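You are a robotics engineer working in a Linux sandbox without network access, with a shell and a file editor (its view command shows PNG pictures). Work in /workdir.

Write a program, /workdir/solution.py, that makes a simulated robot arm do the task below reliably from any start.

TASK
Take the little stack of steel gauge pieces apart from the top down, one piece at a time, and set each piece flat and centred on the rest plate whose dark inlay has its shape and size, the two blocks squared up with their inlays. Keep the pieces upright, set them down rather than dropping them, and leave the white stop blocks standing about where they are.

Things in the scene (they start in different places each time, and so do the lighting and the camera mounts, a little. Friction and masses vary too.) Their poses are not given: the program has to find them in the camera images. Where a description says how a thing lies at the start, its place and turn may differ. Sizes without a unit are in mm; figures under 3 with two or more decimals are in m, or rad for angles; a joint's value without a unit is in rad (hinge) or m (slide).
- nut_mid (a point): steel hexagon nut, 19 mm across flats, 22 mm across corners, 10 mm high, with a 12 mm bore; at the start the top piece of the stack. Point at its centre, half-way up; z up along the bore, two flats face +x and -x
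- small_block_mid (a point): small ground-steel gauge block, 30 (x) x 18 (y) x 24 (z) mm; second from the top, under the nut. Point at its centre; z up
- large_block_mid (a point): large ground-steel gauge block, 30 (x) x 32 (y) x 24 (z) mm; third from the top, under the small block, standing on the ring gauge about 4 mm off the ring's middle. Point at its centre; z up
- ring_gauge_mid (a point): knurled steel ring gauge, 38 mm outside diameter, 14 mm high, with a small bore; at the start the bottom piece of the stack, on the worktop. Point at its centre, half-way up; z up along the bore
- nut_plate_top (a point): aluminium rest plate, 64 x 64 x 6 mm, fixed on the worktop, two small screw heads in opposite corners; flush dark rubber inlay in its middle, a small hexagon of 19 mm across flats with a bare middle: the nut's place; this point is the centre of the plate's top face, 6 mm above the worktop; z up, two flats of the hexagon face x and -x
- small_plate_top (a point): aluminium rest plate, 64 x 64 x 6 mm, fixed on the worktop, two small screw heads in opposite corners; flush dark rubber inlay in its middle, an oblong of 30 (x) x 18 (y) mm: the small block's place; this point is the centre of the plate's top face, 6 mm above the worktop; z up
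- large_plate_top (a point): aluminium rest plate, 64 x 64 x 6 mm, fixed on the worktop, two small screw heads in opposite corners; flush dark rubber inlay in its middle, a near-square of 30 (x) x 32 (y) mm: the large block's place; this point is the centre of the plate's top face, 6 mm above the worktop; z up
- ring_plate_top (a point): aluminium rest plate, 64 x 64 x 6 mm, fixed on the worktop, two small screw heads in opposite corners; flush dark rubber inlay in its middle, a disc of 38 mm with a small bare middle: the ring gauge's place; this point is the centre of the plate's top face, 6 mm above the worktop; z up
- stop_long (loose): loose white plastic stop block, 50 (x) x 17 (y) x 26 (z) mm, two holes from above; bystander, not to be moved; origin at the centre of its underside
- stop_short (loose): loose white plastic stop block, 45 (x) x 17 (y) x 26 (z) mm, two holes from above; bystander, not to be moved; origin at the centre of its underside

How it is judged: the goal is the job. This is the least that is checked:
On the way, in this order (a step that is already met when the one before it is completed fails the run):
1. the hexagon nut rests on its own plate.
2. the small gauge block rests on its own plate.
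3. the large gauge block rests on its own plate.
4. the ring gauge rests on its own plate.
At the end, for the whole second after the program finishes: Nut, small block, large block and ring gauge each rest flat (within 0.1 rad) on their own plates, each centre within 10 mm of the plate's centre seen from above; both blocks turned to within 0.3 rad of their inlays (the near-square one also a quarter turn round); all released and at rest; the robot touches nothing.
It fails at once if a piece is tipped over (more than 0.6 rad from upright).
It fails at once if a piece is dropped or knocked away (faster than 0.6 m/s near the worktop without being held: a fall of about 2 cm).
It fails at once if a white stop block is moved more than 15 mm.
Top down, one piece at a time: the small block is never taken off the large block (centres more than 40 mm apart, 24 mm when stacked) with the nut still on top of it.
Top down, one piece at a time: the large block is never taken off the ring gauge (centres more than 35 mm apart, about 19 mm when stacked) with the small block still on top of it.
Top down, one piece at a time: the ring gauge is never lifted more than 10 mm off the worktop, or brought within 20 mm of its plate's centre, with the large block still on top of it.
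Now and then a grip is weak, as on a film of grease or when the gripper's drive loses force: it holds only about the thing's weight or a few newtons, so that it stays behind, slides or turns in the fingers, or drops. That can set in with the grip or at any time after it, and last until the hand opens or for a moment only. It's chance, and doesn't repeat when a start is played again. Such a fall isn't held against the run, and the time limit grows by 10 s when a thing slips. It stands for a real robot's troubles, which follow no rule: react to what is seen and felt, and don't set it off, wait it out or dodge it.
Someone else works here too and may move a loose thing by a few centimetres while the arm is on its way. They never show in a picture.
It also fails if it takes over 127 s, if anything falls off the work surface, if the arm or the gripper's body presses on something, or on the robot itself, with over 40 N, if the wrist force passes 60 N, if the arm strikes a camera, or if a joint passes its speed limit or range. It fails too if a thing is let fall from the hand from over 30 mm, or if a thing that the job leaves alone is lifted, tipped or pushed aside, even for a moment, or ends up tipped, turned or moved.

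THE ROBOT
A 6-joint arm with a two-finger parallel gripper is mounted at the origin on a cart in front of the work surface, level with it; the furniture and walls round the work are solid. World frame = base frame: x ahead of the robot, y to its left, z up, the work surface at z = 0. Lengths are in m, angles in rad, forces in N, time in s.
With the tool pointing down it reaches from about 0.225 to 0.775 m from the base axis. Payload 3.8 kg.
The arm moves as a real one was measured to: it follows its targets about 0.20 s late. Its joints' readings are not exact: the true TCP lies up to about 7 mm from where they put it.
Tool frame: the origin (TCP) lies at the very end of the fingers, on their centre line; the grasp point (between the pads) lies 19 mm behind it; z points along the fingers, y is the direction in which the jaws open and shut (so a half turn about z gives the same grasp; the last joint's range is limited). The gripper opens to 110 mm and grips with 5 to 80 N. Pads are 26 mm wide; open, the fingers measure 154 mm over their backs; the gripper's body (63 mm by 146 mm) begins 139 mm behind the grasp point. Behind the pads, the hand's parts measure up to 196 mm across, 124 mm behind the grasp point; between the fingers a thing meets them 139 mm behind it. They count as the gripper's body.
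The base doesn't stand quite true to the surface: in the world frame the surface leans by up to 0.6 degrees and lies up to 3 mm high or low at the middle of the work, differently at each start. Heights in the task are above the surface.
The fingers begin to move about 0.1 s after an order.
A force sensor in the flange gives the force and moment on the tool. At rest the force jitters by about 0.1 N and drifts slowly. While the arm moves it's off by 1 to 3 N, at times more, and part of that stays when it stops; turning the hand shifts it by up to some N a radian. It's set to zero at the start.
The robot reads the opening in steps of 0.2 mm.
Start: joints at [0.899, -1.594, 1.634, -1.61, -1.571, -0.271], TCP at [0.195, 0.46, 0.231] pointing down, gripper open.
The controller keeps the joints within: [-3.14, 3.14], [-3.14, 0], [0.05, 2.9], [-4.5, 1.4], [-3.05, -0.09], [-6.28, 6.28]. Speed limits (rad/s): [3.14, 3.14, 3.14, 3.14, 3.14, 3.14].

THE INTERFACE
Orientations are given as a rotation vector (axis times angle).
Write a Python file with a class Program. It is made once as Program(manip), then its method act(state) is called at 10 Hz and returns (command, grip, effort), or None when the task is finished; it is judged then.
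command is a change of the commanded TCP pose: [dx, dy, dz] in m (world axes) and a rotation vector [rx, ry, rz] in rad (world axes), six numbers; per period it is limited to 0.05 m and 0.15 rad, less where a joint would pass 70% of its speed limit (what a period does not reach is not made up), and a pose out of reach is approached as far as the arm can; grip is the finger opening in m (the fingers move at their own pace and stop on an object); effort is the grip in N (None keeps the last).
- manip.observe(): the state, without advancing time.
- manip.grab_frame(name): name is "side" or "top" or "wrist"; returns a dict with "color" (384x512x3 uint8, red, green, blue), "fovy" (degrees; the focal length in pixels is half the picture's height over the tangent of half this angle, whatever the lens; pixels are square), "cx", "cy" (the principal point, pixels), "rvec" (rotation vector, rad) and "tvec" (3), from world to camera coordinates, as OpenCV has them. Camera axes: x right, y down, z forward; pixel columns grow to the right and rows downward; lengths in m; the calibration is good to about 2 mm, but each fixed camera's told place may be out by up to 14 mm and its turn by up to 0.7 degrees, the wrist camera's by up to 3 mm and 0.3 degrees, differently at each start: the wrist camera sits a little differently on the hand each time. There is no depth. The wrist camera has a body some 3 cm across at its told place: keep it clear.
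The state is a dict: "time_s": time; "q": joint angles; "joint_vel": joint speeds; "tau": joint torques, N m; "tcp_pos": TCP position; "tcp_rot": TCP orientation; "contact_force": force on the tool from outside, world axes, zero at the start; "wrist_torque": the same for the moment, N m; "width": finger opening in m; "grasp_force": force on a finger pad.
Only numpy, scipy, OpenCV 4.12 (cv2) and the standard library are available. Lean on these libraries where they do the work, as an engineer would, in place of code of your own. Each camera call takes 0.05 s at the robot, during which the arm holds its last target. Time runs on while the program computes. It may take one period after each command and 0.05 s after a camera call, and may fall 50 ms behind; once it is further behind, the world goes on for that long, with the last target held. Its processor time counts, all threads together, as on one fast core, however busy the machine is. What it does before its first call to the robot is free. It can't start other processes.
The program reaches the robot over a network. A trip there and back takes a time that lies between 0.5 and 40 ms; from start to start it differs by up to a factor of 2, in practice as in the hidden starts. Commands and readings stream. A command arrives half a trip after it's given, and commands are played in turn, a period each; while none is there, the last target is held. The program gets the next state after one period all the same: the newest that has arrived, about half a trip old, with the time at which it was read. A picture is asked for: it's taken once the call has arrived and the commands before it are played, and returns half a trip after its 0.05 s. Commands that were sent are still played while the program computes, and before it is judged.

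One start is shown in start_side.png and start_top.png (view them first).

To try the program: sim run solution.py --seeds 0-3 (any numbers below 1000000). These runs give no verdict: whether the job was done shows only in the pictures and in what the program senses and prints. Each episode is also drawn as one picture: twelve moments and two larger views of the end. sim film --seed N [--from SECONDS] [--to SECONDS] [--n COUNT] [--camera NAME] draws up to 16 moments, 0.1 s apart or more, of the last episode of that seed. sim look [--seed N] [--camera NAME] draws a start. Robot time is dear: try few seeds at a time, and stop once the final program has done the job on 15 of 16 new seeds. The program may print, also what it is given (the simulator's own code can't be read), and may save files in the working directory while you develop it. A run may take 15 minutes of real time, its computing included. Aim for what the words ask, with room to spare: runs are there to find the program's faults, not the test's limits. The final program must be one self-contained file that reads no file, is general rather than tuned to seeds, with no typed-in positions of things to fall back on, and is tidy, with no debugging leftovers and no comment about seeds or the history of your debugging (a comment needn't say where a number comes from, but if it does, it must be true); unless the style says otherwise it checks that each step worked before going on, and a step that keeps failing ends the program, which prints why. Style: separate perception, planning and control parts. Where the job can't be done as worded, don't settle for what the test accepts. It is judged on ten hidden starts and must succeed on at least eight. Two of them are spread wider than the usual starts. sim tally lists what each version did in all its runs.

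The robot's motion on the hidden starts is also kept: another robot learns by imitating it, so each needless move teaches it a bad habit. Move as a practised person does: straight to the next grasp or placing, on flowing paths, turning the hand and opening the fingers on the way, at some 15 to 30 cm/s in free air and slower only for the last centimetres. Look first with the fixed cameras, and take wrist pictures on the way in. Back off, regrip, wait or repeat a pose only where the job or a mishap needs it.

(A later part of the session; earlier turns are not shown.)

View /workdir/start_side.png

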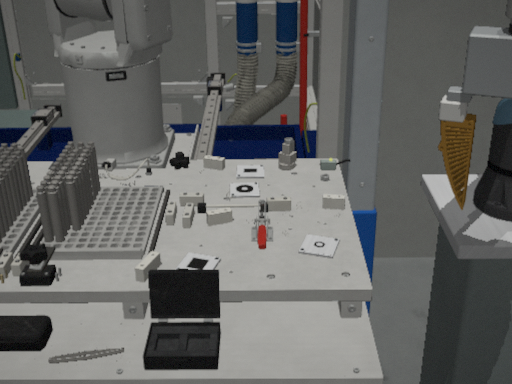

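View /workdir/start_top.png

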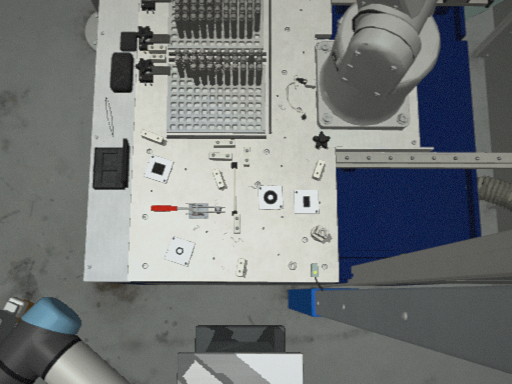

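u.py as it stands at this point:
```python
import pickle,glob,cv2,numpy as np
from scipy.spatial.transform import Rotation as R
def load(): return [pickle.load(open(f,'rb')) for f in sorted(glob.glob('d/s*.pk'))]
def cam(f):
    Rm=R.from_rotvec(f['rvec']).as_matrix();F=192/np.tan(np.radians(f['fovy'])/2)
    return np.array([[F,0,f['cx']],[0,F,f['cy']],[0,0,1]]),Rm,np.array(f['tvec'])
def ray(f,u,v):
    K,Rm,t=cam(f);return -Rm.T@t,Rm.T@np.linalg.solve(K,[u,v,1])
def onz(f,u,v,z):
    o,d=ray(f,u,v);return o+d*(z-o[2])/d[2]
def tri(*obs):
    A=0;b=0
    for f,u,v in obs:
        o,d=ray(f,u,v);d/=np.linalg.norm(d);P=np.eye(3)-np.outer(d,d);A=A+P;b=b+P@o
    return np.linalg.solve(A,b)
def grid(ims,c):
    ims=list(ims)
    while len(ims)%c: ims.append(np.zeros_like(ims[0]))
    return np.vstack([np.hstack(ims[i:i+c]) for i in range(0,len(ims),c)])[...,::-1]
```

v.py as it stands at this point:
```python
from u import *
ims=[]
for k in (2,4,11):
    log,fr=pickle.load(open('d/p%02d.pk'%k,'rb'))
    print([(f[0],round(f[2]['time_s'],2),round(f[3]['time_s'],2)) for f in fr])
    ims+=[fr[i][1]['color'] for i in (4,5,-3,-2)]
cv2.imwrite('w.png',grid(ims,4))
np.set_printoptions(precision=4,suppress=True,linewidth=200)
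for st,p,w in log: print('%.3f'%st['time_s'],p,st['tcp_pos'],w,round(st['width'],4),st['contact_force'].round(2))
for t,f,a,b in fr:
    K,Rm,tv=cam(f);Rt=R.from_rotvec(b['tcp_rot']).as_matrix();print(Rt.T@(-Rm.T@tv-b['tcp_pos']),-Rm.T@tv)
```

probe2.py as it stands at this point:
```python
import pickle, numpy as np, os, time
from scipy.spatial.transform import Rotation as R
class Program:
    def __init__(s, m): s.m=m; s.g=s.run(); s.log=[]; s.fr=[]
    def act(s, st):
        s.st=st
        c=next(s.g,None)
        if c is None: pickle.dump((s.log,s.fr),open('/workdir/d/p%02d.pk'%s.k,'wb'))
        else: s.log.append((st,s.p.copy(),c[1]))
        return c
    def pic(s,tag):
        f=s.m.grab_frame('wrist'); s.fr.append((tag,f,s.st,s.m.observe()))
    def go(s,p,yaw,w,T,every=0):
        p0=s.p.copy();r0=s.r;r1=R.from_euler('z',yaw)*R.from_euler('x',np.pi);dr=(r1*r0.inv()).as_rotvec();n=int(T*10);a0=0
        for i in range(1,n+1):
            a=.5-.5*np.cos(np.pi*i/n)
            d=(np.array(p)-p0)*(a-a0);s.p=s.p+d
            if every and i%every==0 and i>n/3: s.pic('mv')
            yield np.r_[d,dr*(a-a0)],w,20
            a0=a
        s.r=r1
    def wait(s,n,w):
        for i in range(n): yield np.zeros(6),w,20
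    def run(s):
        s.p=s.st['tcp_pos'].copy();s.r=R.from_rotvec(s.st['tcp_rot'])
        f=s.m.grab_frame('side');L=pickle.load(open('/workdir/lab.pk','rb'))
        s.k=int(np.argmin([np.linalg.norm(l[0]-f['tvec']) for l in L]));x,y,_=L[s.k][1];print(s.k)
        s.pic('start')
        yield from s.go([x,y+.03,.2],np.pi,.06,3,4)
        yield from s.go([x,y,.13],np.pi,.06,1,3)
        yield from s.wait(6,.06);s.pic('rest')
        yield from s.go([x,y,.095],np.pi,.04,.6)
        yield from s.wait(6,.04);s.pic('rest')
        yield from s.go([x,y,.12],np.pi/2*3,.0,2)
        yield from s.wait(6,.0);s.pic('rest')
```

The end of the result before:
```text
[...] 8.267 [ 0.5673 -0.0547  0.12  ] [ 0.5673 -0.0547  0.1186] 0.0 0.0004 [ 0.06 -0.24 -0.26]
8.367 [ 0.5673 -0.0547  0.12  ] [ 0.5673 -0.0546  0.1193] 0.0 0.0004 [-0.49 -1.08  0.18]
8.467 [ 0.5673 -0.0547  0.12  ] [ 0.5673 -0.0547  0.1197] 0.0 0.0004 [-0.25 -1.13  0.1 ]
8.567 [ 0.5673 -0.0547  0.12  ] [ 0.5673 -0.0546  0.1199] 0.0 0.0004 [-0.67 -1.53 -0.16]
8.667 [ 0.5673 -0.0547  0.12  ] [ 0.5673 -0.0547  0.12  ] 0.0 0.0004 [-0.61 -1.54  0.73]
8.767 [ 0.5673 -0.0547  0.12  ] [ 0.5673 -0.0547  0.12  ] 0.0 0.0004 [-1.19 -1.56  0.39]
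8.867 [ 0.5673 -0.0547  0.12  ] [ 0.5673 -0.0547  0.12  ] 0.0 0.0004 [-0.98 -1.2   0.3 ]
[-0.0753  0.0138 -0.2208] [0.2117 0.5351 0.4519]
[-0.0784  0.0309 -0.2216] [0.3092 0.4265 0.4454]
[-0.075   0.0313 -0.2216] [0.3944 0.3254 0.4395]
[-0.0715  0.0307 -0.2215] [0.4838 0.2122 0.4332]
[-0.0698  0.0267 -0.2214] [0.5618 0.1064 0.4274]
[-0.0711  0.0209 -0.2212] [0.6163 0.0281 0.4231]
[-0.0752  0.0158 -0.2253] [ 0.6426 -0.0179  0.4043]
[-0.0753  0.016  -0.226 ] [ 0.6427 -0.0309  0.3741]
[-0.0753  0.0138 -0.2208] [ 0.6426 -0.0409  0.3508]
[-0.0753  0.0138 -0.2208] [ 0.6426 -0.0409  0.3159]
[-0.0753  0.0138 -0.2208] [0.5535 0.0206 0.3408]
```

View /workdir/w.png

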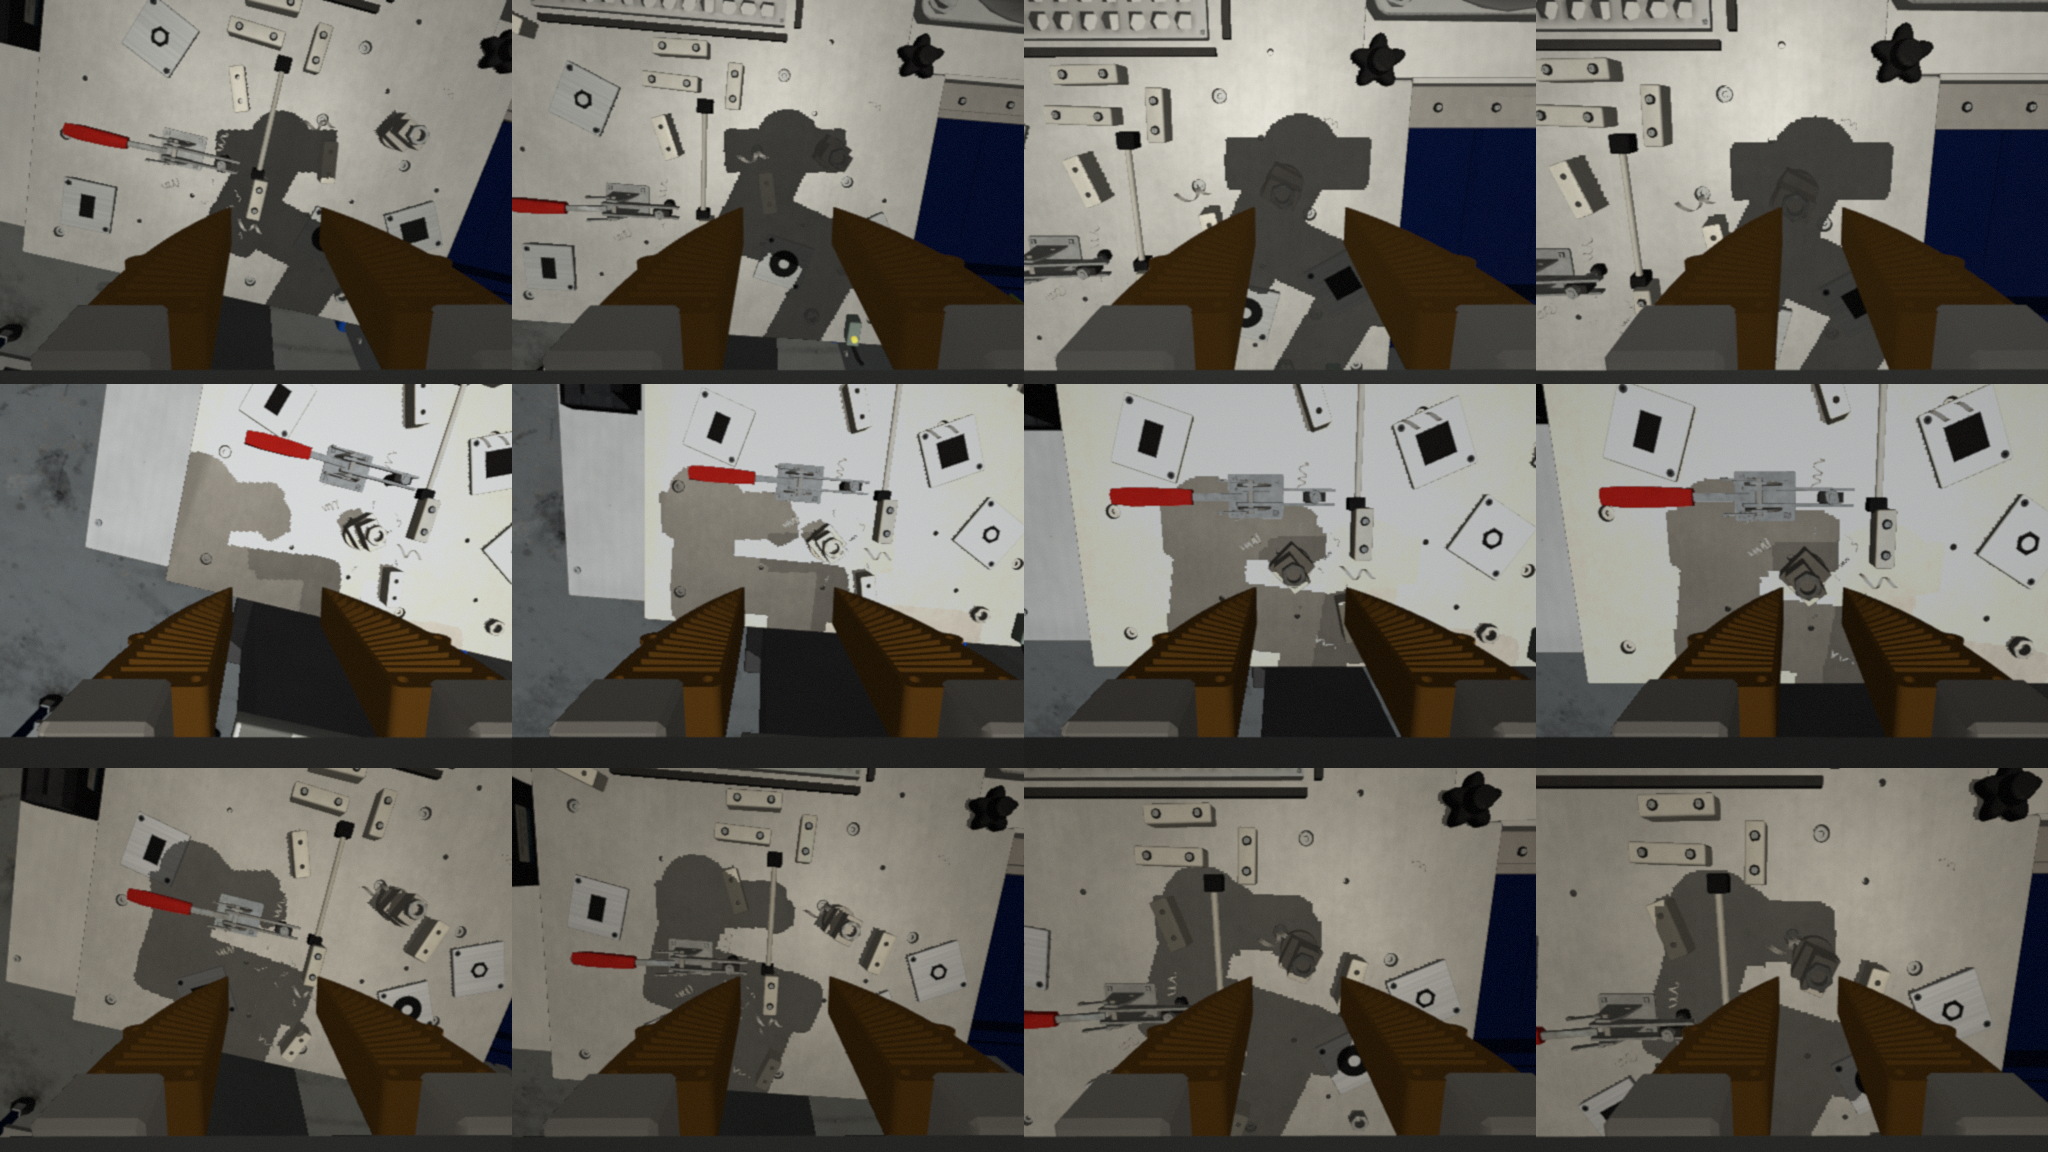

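```bash
cd /workdir; cat > v.py <<'E'
from u import *
np.set_printoptions(precision=4,suppress=True,linewidth=200)
d=[.1625,0,0,.1333,.0997,.0996];a=[0,-.425,-.3922,0,0,0];al=[np.pi/2,0,0,np.pi/2,-np.pi/2,0]
def fk(q):
    T=np.diag([-1.,-1,1,1])
    for i in range(6):
        c,s=np.cos(q[i]),np.sin(q[i]);ca,sa=np.cos(al[i]),np.sin(al[i])
        T=T@np.array([[c,-s*ca,s*sa,a[i]*c],[s,c*ca,-c*sa,a[i]*s],[0,sa,ca,d[i]],[0,0,0,1]])
    return T
log,fr=pickle.load(open('d/p02.pk','rb'))
for st,_,_ in log[::15]:
    T=fk(st['q']);print(st['q'],T[:3,:3].T@(st['tcp_pos']-T[:3,3]),R.from_matrix(T[:3,:3].T@R.from_rotvec(st['tcp_rot']).as_matrix()).as_rotvec())
E
python3 v.py
cat > probe3.py <<'E'
exec(open('/workdir/probe2.py').read().replace("r1=R.from_euler('z',yaw)*R.from_euler('x',np.pi)","r1=R.from_euler('z',yaw)*R.from_euler('y',s.tilt)*R.from_euler('x',np.pi)"))
def run(s):
    s.p=s.st['tcp_pos'].copy();s.r=R.from_rotvec(s.st['tcp_rot']);s.k=50;s.tilt=0
    s.pic('start')
    s.tilt=-.6
    yield from s.go([.36,.05,.15],-np.pi/2,.11,3)
    yield from s.wait(6,.11);s.pic('rest')
    yield from s.go([.52,-.05,.12],-np.pi/2-.4,.11,1.5)
    yield from s.wait(6,.11);s.pic('rest')
    yield from s.go([.45,-.1,.12],-np.pi/2,.11,1.)
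    yield from s.wait(6,.11);s.pic('rest')
    s.tilt=0
    yield from s.go([.5,.1,.12],-np.pi,.11,2)
    yield from s.wait(6,.11);s.pic('rest')
    yield from s.go([.5,.15,.1],-np.pi*1.5,.11,2)
    yield from s.wait(6,.11);s.pic('rest')
    s.fr.append(('side',s.m.grab_frame('side'),s.st,s.st))
Program.run=run
E
sim run probe3.py --seeds 5; cat > v.py <<'E'
from u import *
log,fr=pickle.load(open('d/p50.pk','rb'))
cv2.imwrite('w.png',grid([cv2.resize(f[1]['color'],None,fx=2,fy=2,interpolation=cv2.INTER_CUBIC) for f in fr[1:]],2))
E
python3 v.py
```

View /workdir/w.png

```text
[ 0.8987 -1.5943  1.6338 -1.6103 -1.5708 -0.2713] [-0.0006 -0.0003  0.2412] [0.     0.     1.5708]
[ 0.2563 -1.7795  1.8275 -1.6189 -1.5708 -0.4437] [-0.0006 -0.0004  0.2412] [0.     0.     1.5708]
[-0.401  -1.3544  1.4473 -1.6637 -1.5709 -0.4158] [-0.0006 -0.0004  0.2412] [0.     0.     1.5708]
[-0.455  -1.2958  1.5554 -1.8305 -1.5708 -0.455 ] [-0.0006 -0.0004  0.2411] [0.     0.     1.5708]
[-0.4551 -1.2712  1.6165 -1.9161 -1.5709 -0.4608] [-0.0006 -0.0004  0.2411] [0.     0.     1.5708]
[-0.4552 -1.287   1.5804 -1.8643 -1.5708 -1.7924] [ 0.0003 -0.0007  0.2411] [-0.      0.      1.5708]
seed 5: ran (14.16 s)
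  peaks (forces smoothed over 0.04 s; joint_speed as a share of its limit): {'wrist_N': 0.71, 'joint_speed': 0.41}
seed 5 drawn, picture: /workdir/pics/film_17_5.png
1 run
```

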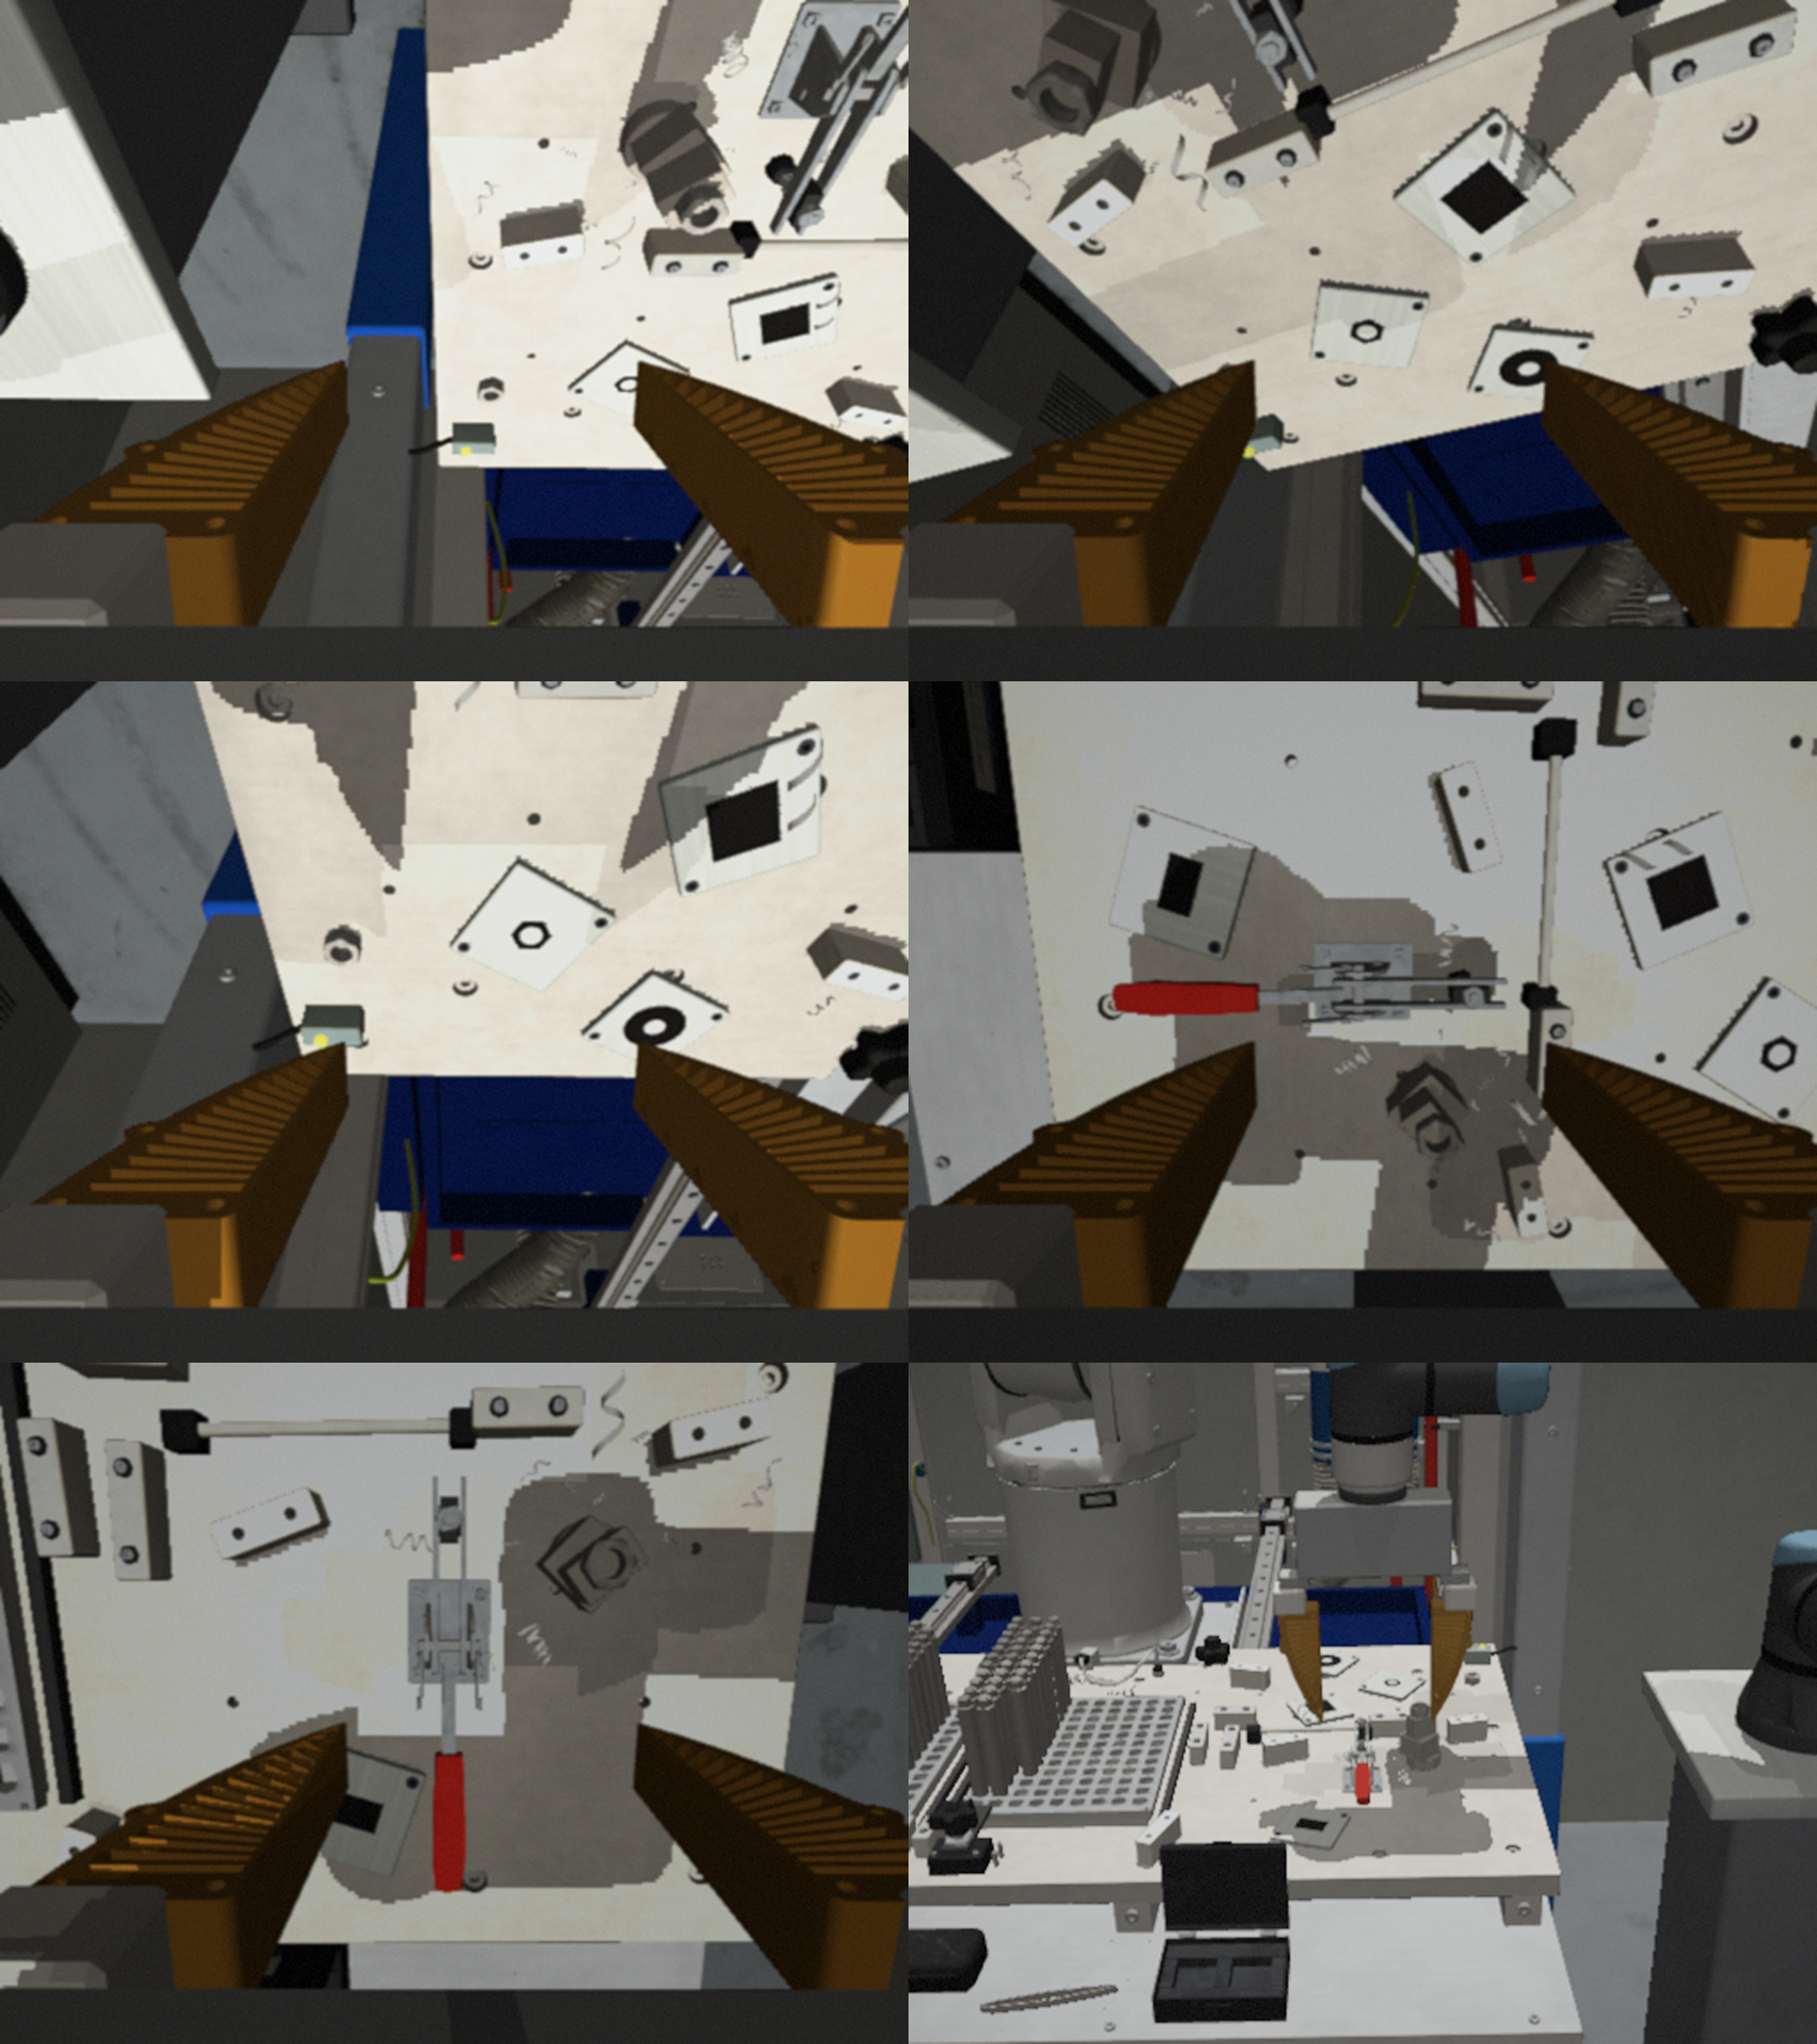

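```bash
cd /workdir; cat > v.py <<'E'
from u import *
np.set_printoptions(precision=4,suppress=True,linewidth=200)
log,fr=pickle.load(open('d/p50.pk','rb'))
def o(X,Y):
    i=int(X//908.5)+2*int(Y//681.3);return fr[1+i][1],X%908.5/1.774-.25,Y%681.3/1.774-.25
print('bolt',tri(o(378,390),o(227,975)))
print('blue',tri(o(348,328),o(204,905)))
print('table corner',tri(o(440,466),o(1268,470)),onz(*o(440,466),0))
print('sensor',tri(o(466,451),o(321,1041)))
print('handle end',tri(o(1115,997),o(449,1890)),'start',tri(o(1258,997),o(449,1753)))
print('nose bolt',tri(o(1473,996),o(450,1518)),'nose tip',tri(o(1505,982),o(435,1477)))
print('rod',tri(o(1555,737),o(185,1430)),tri(o(1540,995),o(462,1427)))
print('stop screw',tri(o(1557,1030),o(499,1405)))
print('base', [onz(*o(*p),.003) for p in ((408,1580),(490,1580),(408,1682),(490,1682))])
def ony(f,u,v,y):
    O,d=ray(f,u,v);return O+d*(y-O[1])/d[1]
for y in(-.21,-.23):print([ony(*o(*p),y) for p in ((350,340),(420,340),(310,600),(418,600))])
for y in(-.26,-.28,-.3):print([ony(*o(*p),y) for p in ((485,480),(488,620),(385,1080),(362,1300))])
cv2.imwrite('w.png',grid([cv2.resize((255*(fr[i][1]['color'][190:384,100:330]/255)**.5).astype('u1'),None,fx=3,fy=3,interpolation=cv2.INTER_CUBIC) for i in (1,2,3)],3))
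D=load()
im=[]
for d in D[:12]:
    K,Rm,t=cam(d['top'])
    a=d['top']['color'].copy();a=cv2.resize(a[200:384,270:512],None,fx=2,fy=2)
    for x,y in((.245,-.215),(.31,-.215),(.375,-.28),(.33,-.28)):
        P=np.array([[x,y,0],[x,y,.7]]);p=(P@Rm.T+t)@K.T;p=((p[:,:2]/p[:,2:]-[270,200])*2).astype(int);cv2.line(a,tuple(p[0].tolist()),tuple(p[1].tolist()),(255,0,0))
    im.append(a)
cv2.imwrite('t.png',grid(im,4))
E
python3 v.py
```

View /workdir/w.png

View /workdir/t.png

```text
bolt [ 0.2788 -0.2077 -0.0533]
blue [ 0.2434 -0.2033 -0.1278]
table corner [ 0.3358 -0.2545 -0.0019] [ 0.3358 -0.2512  0.    ]
sensor [ 0.358  -0.1916  0.0216]
handle end [0.5159 0.2381 0.0392] start [0.5155 0.1664 0.0359]
nose bolt [0.5149 0.0556 0.0291] nose tip [0.5215 0.0375 0.0231]
rod [ 0.6473  0.0113 -0.0068] [ 0.5088  0.01   -0.0063]
stop screw [0.4915 0.0032 0.0076]
base [array([0.5359, 0.0852, 0.003 ]), array([0.494 , 0.0852, 0.003 ]), array([0.5368, 0.1383, 0.003 ]), array([0.4933, 0.1383, 0.003 ])]
[array([ 0.2457, -0.21  , -0.1178]), array([ 0.3151, -0.21  , -0.1178]), array([ 0.2453, -0.21  ,  0.1332]), array([ 0.3223, -0.21  ,  0.1333])]
[array([ 0.2412, -0.23  , -0.1361]), array([ 0.3137, -0.23  , -0.136 ]), array([ 0.2408, -0.23  ,  0.1262]), array([ 0.3213, -0.23  ,  0.1263])]
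[array([ 0.3768, -0.26  ,  0.0093]), array([ 0.3746, -0.26  ,  0.1309]), array([ 0.3893, -0.26  , -0.0004]), array([ 0.3877, -0.26  ,  0.1482])]
[array([ 0.3781, -0.28  , -0.002 ]), array([ 0.3757, -0.28  ,  0.1245]), array([ 0.3866, -0.28  , -0.0154]), array([ 0.3849, -0.28  ,  0.1417])]
[array([ 0.3793, -0.3   , -0.0133]), array([ 0.3769, -0.3   ,  0.1181]), array([ 0.3839, -0.3   , -0.0304]), array([ 0.3821, -0.3   ,  0.1353])]
```

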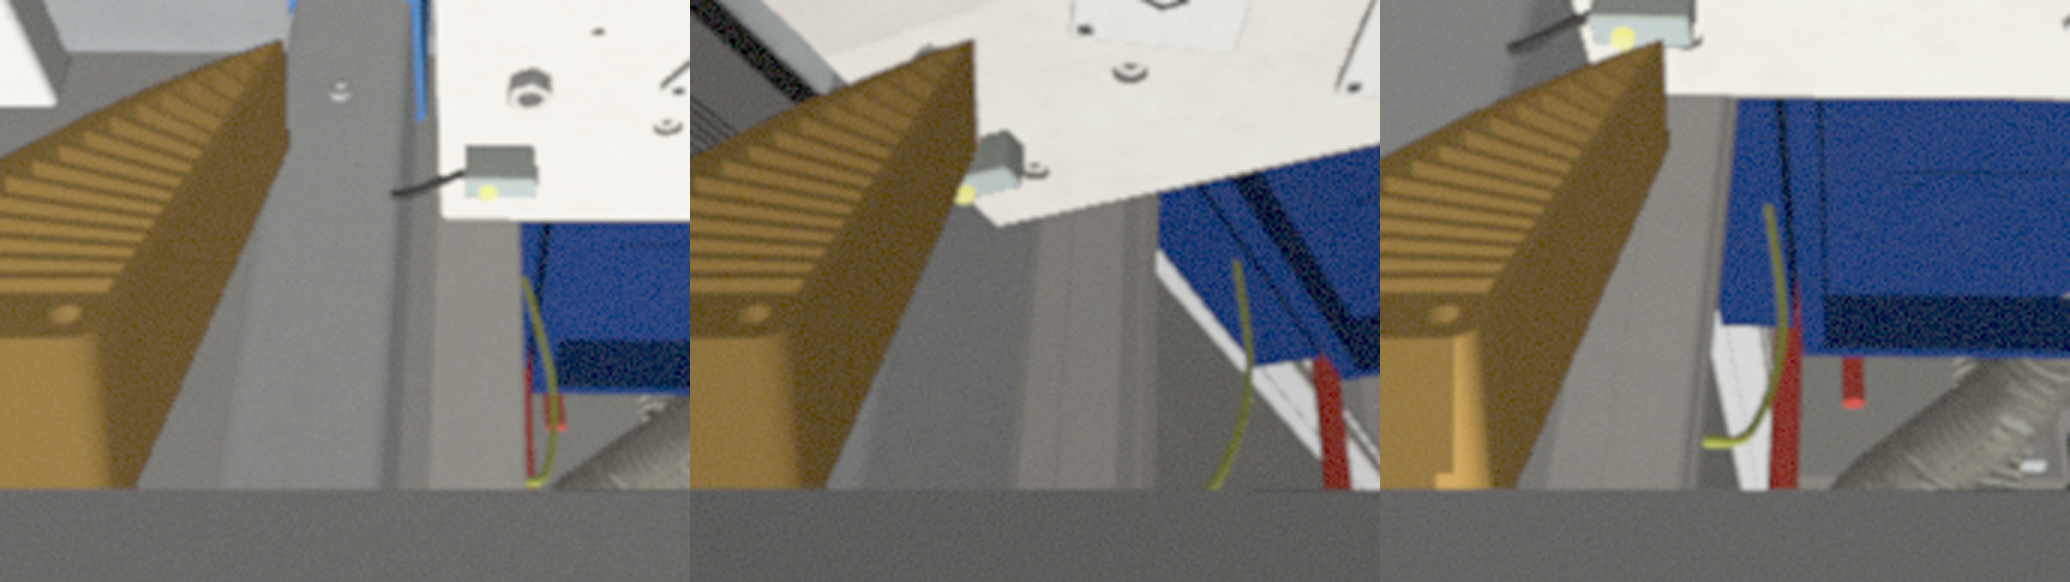

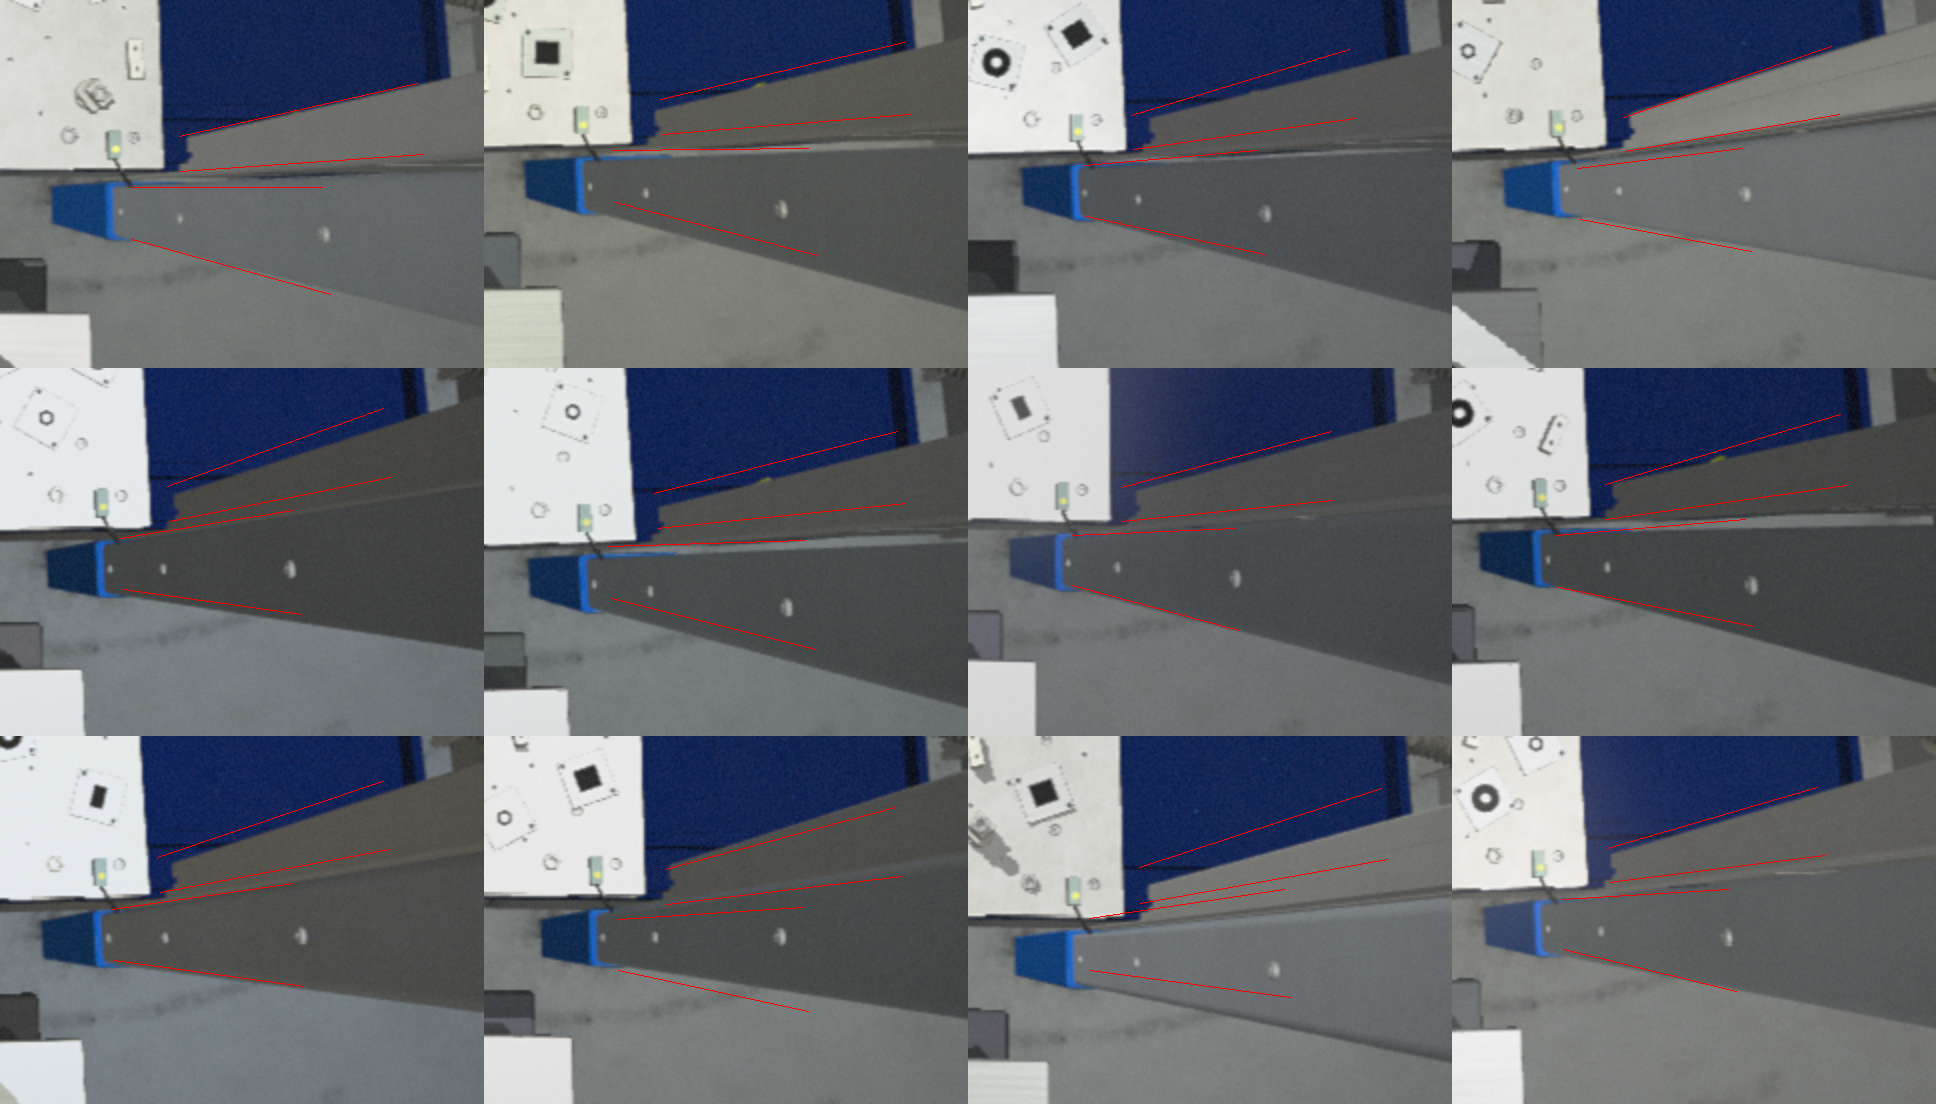

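```bash
cd /workdir; cat > v.py <<'E'
from u import *
np.set_printoptions(precision=3,suppress=True,linewidth=200)
def skel(p,z):
    c=p-z*.3408
    r=np.hypot(c[...,0],c[...,1]);pan=np.arctan2(c[...,1],c[...,0])-np.arcsin(.134/r)
    e=np.stack([np.cos(pan),np.sin(pan),0*pan],-1);l=np.stack([-np.sin(pan),np.cos(pan),0*pan],-1)
    d=np.cross(l,z);d/=np.linalg.norm(d,axis=-1,keepdims=True)
    w=c+d*.1-l*.134
    a=(w*e).sum(-1);h=w[...,2]-.163;L=np.hypot(a,h)
    an=np.arctan2(h,a)+np.arccos(np.clip((.425**2+L*L-.392**2)/(2*.425*L),-1,1))
    el=e*(.425*np.cos(an))[...,None];el[...,2]=.163+.425*np.sin(an)
    return el,w,l,e
def dist(P):
    o=[]
    for x0,x1,y in((.24,.32,-.203),(.32,.385,-.28)):
        o.append(np.hypot(np.maximum(0,np.maximum(x0-P[...,0],P[...,0]-x1)),np.maximum(0,P[...,1]-y)))
    return np.minimum(*o)
def clr(p,z):
    el,w,l,e=skel(p,z)
    c=[dist(el+(w-el)*t+l*.007)-.042 for t in np.linspace(0,1,21)]
    c+=[dist(w-l*.035)-.045,dist(el-l*.015)-.065]
    return np.min(c,0)
print(skel(np.array([.195,.46,.231]),np.array([0,0,-1.])))
print(clr(np.array([.406,-.088,.2]),np.array([0,0,-1.])))
az=np.radians(np.arange(0,360,5))
for x in np.arange(.66,.38,-.04):
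    row=''
    for y in np.arange(0,-.23,-.03):
        for t in range(0,50):
            T=np.radians(t);z=-np.stack([np.sin(T)*np.cos(az),np.sin(T)*np.sin(az),np.cos(T)+0*az],-1)
            c=clr(np.array([x,y,.03]),z)
            if c.max()>.012:break
        row+=' %2d/%3d'%(t,np.degrees(az[c.argmax()]))
    print('%.2f'%x,row)
E
python3 v.py
```

```text
(array([-0.006, -0.008,  0.588]), array([0.238, 0.298, 0.572]), array([-0.782,  0.623,  0.   ]), array([0.623, 0.782, 0.   ]))
-0.02216740794492856
0.66   0/  0  0/  0  0/  0  0/  0  0/  0  0/  0  3/ 59  7/ 70
0.62   0/  0  0/  0  0/  0  0/  0  0/  0  1/ 70  6/ 59 10/ 70
0.58   0/  0  0/  0  0/  0  0/  0  0/  0  4/ 65  9/ 65 13/ 59
0.54   0/  0  0/  0  0/  0  0/  0  2/ 70  7/ 70 12/ 80 16/ 59
0.50   0/  0  1/ 50  4/ 35  6/ 14  8/ 25 10/ 45 15/ 59 19/ 65
0.46   0/  0  2/100  7/100 12/100 14/ 14 16/ 29 19/ 45 20/180
0.42   0/  0  1/105  6/105  9/170  9/180 11/150 13/170 13/180
0.38   0/  0  0/  0  1/160  2/175  3/170  5/160  6/175  6/180
```

```bash
cd /workdir; cat > v.py <<'E'
from u import *
L=pickle.load(open('lab.pk','rb'));ims=[]
for k in (2,4,11):
    log,fr=pickle.load(open('d/p%02d.pk'%k,'rb'))
    for i in (3,4,5,7,9,10):
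        K,Rm,t=cam(fr[i][1]);p=K@(Rm@L[k][1]+t);p=p[:2]/p[2]
        c=cv2.getRectSubPix(fr[i][1]['color'],(84,84),tuple(p.round())).astype('f4');c=np.clip(c/np.percentile(c[25:60,25:60],97),0,1)**.7*255
        ims.append(cv2.resize(c.astype('u1'),None,fx=4,fy=4,interpolation=cv2.INTER_CUBIC))
cv2.imwrite('w.png',grid(ims,6))
D=load();ims=[]
for d in D[:3]+D[9:11]:
    for x in (160,335): ims.append(cv2.resize(cv2.convertScaleAbs(d['wrist']['color'][195:275,x:x+60],alpha=1.8),None,fx=6,fy=6,interpolation=cv2.INTER_NEAREST))
cv2.imwrite('t.png',grid(ims,5))
K,Rm,t=cam(D[0]['wrist']);Rt=R.from_rotvec(D[0]['st']['tcp_rot']).as_matrix()
for P in ([-.013,.0552,0],[.013,.0552,0],[-.013,-.0552,0],[.013,-.0552,0]):
    p=K@(Rm@(Rt@P+D[0]['st']['tcp_pos'])+t);print(p[:2]/p[2])
E
python3 v.py
```

View /workdir/w.png

View /workdir/t.png

```text
[192.06040282 206.43318869]
[193.63333932 243.06503707]
[357.64761053 206.36784801]
[355.06483937 242.99627819]
```

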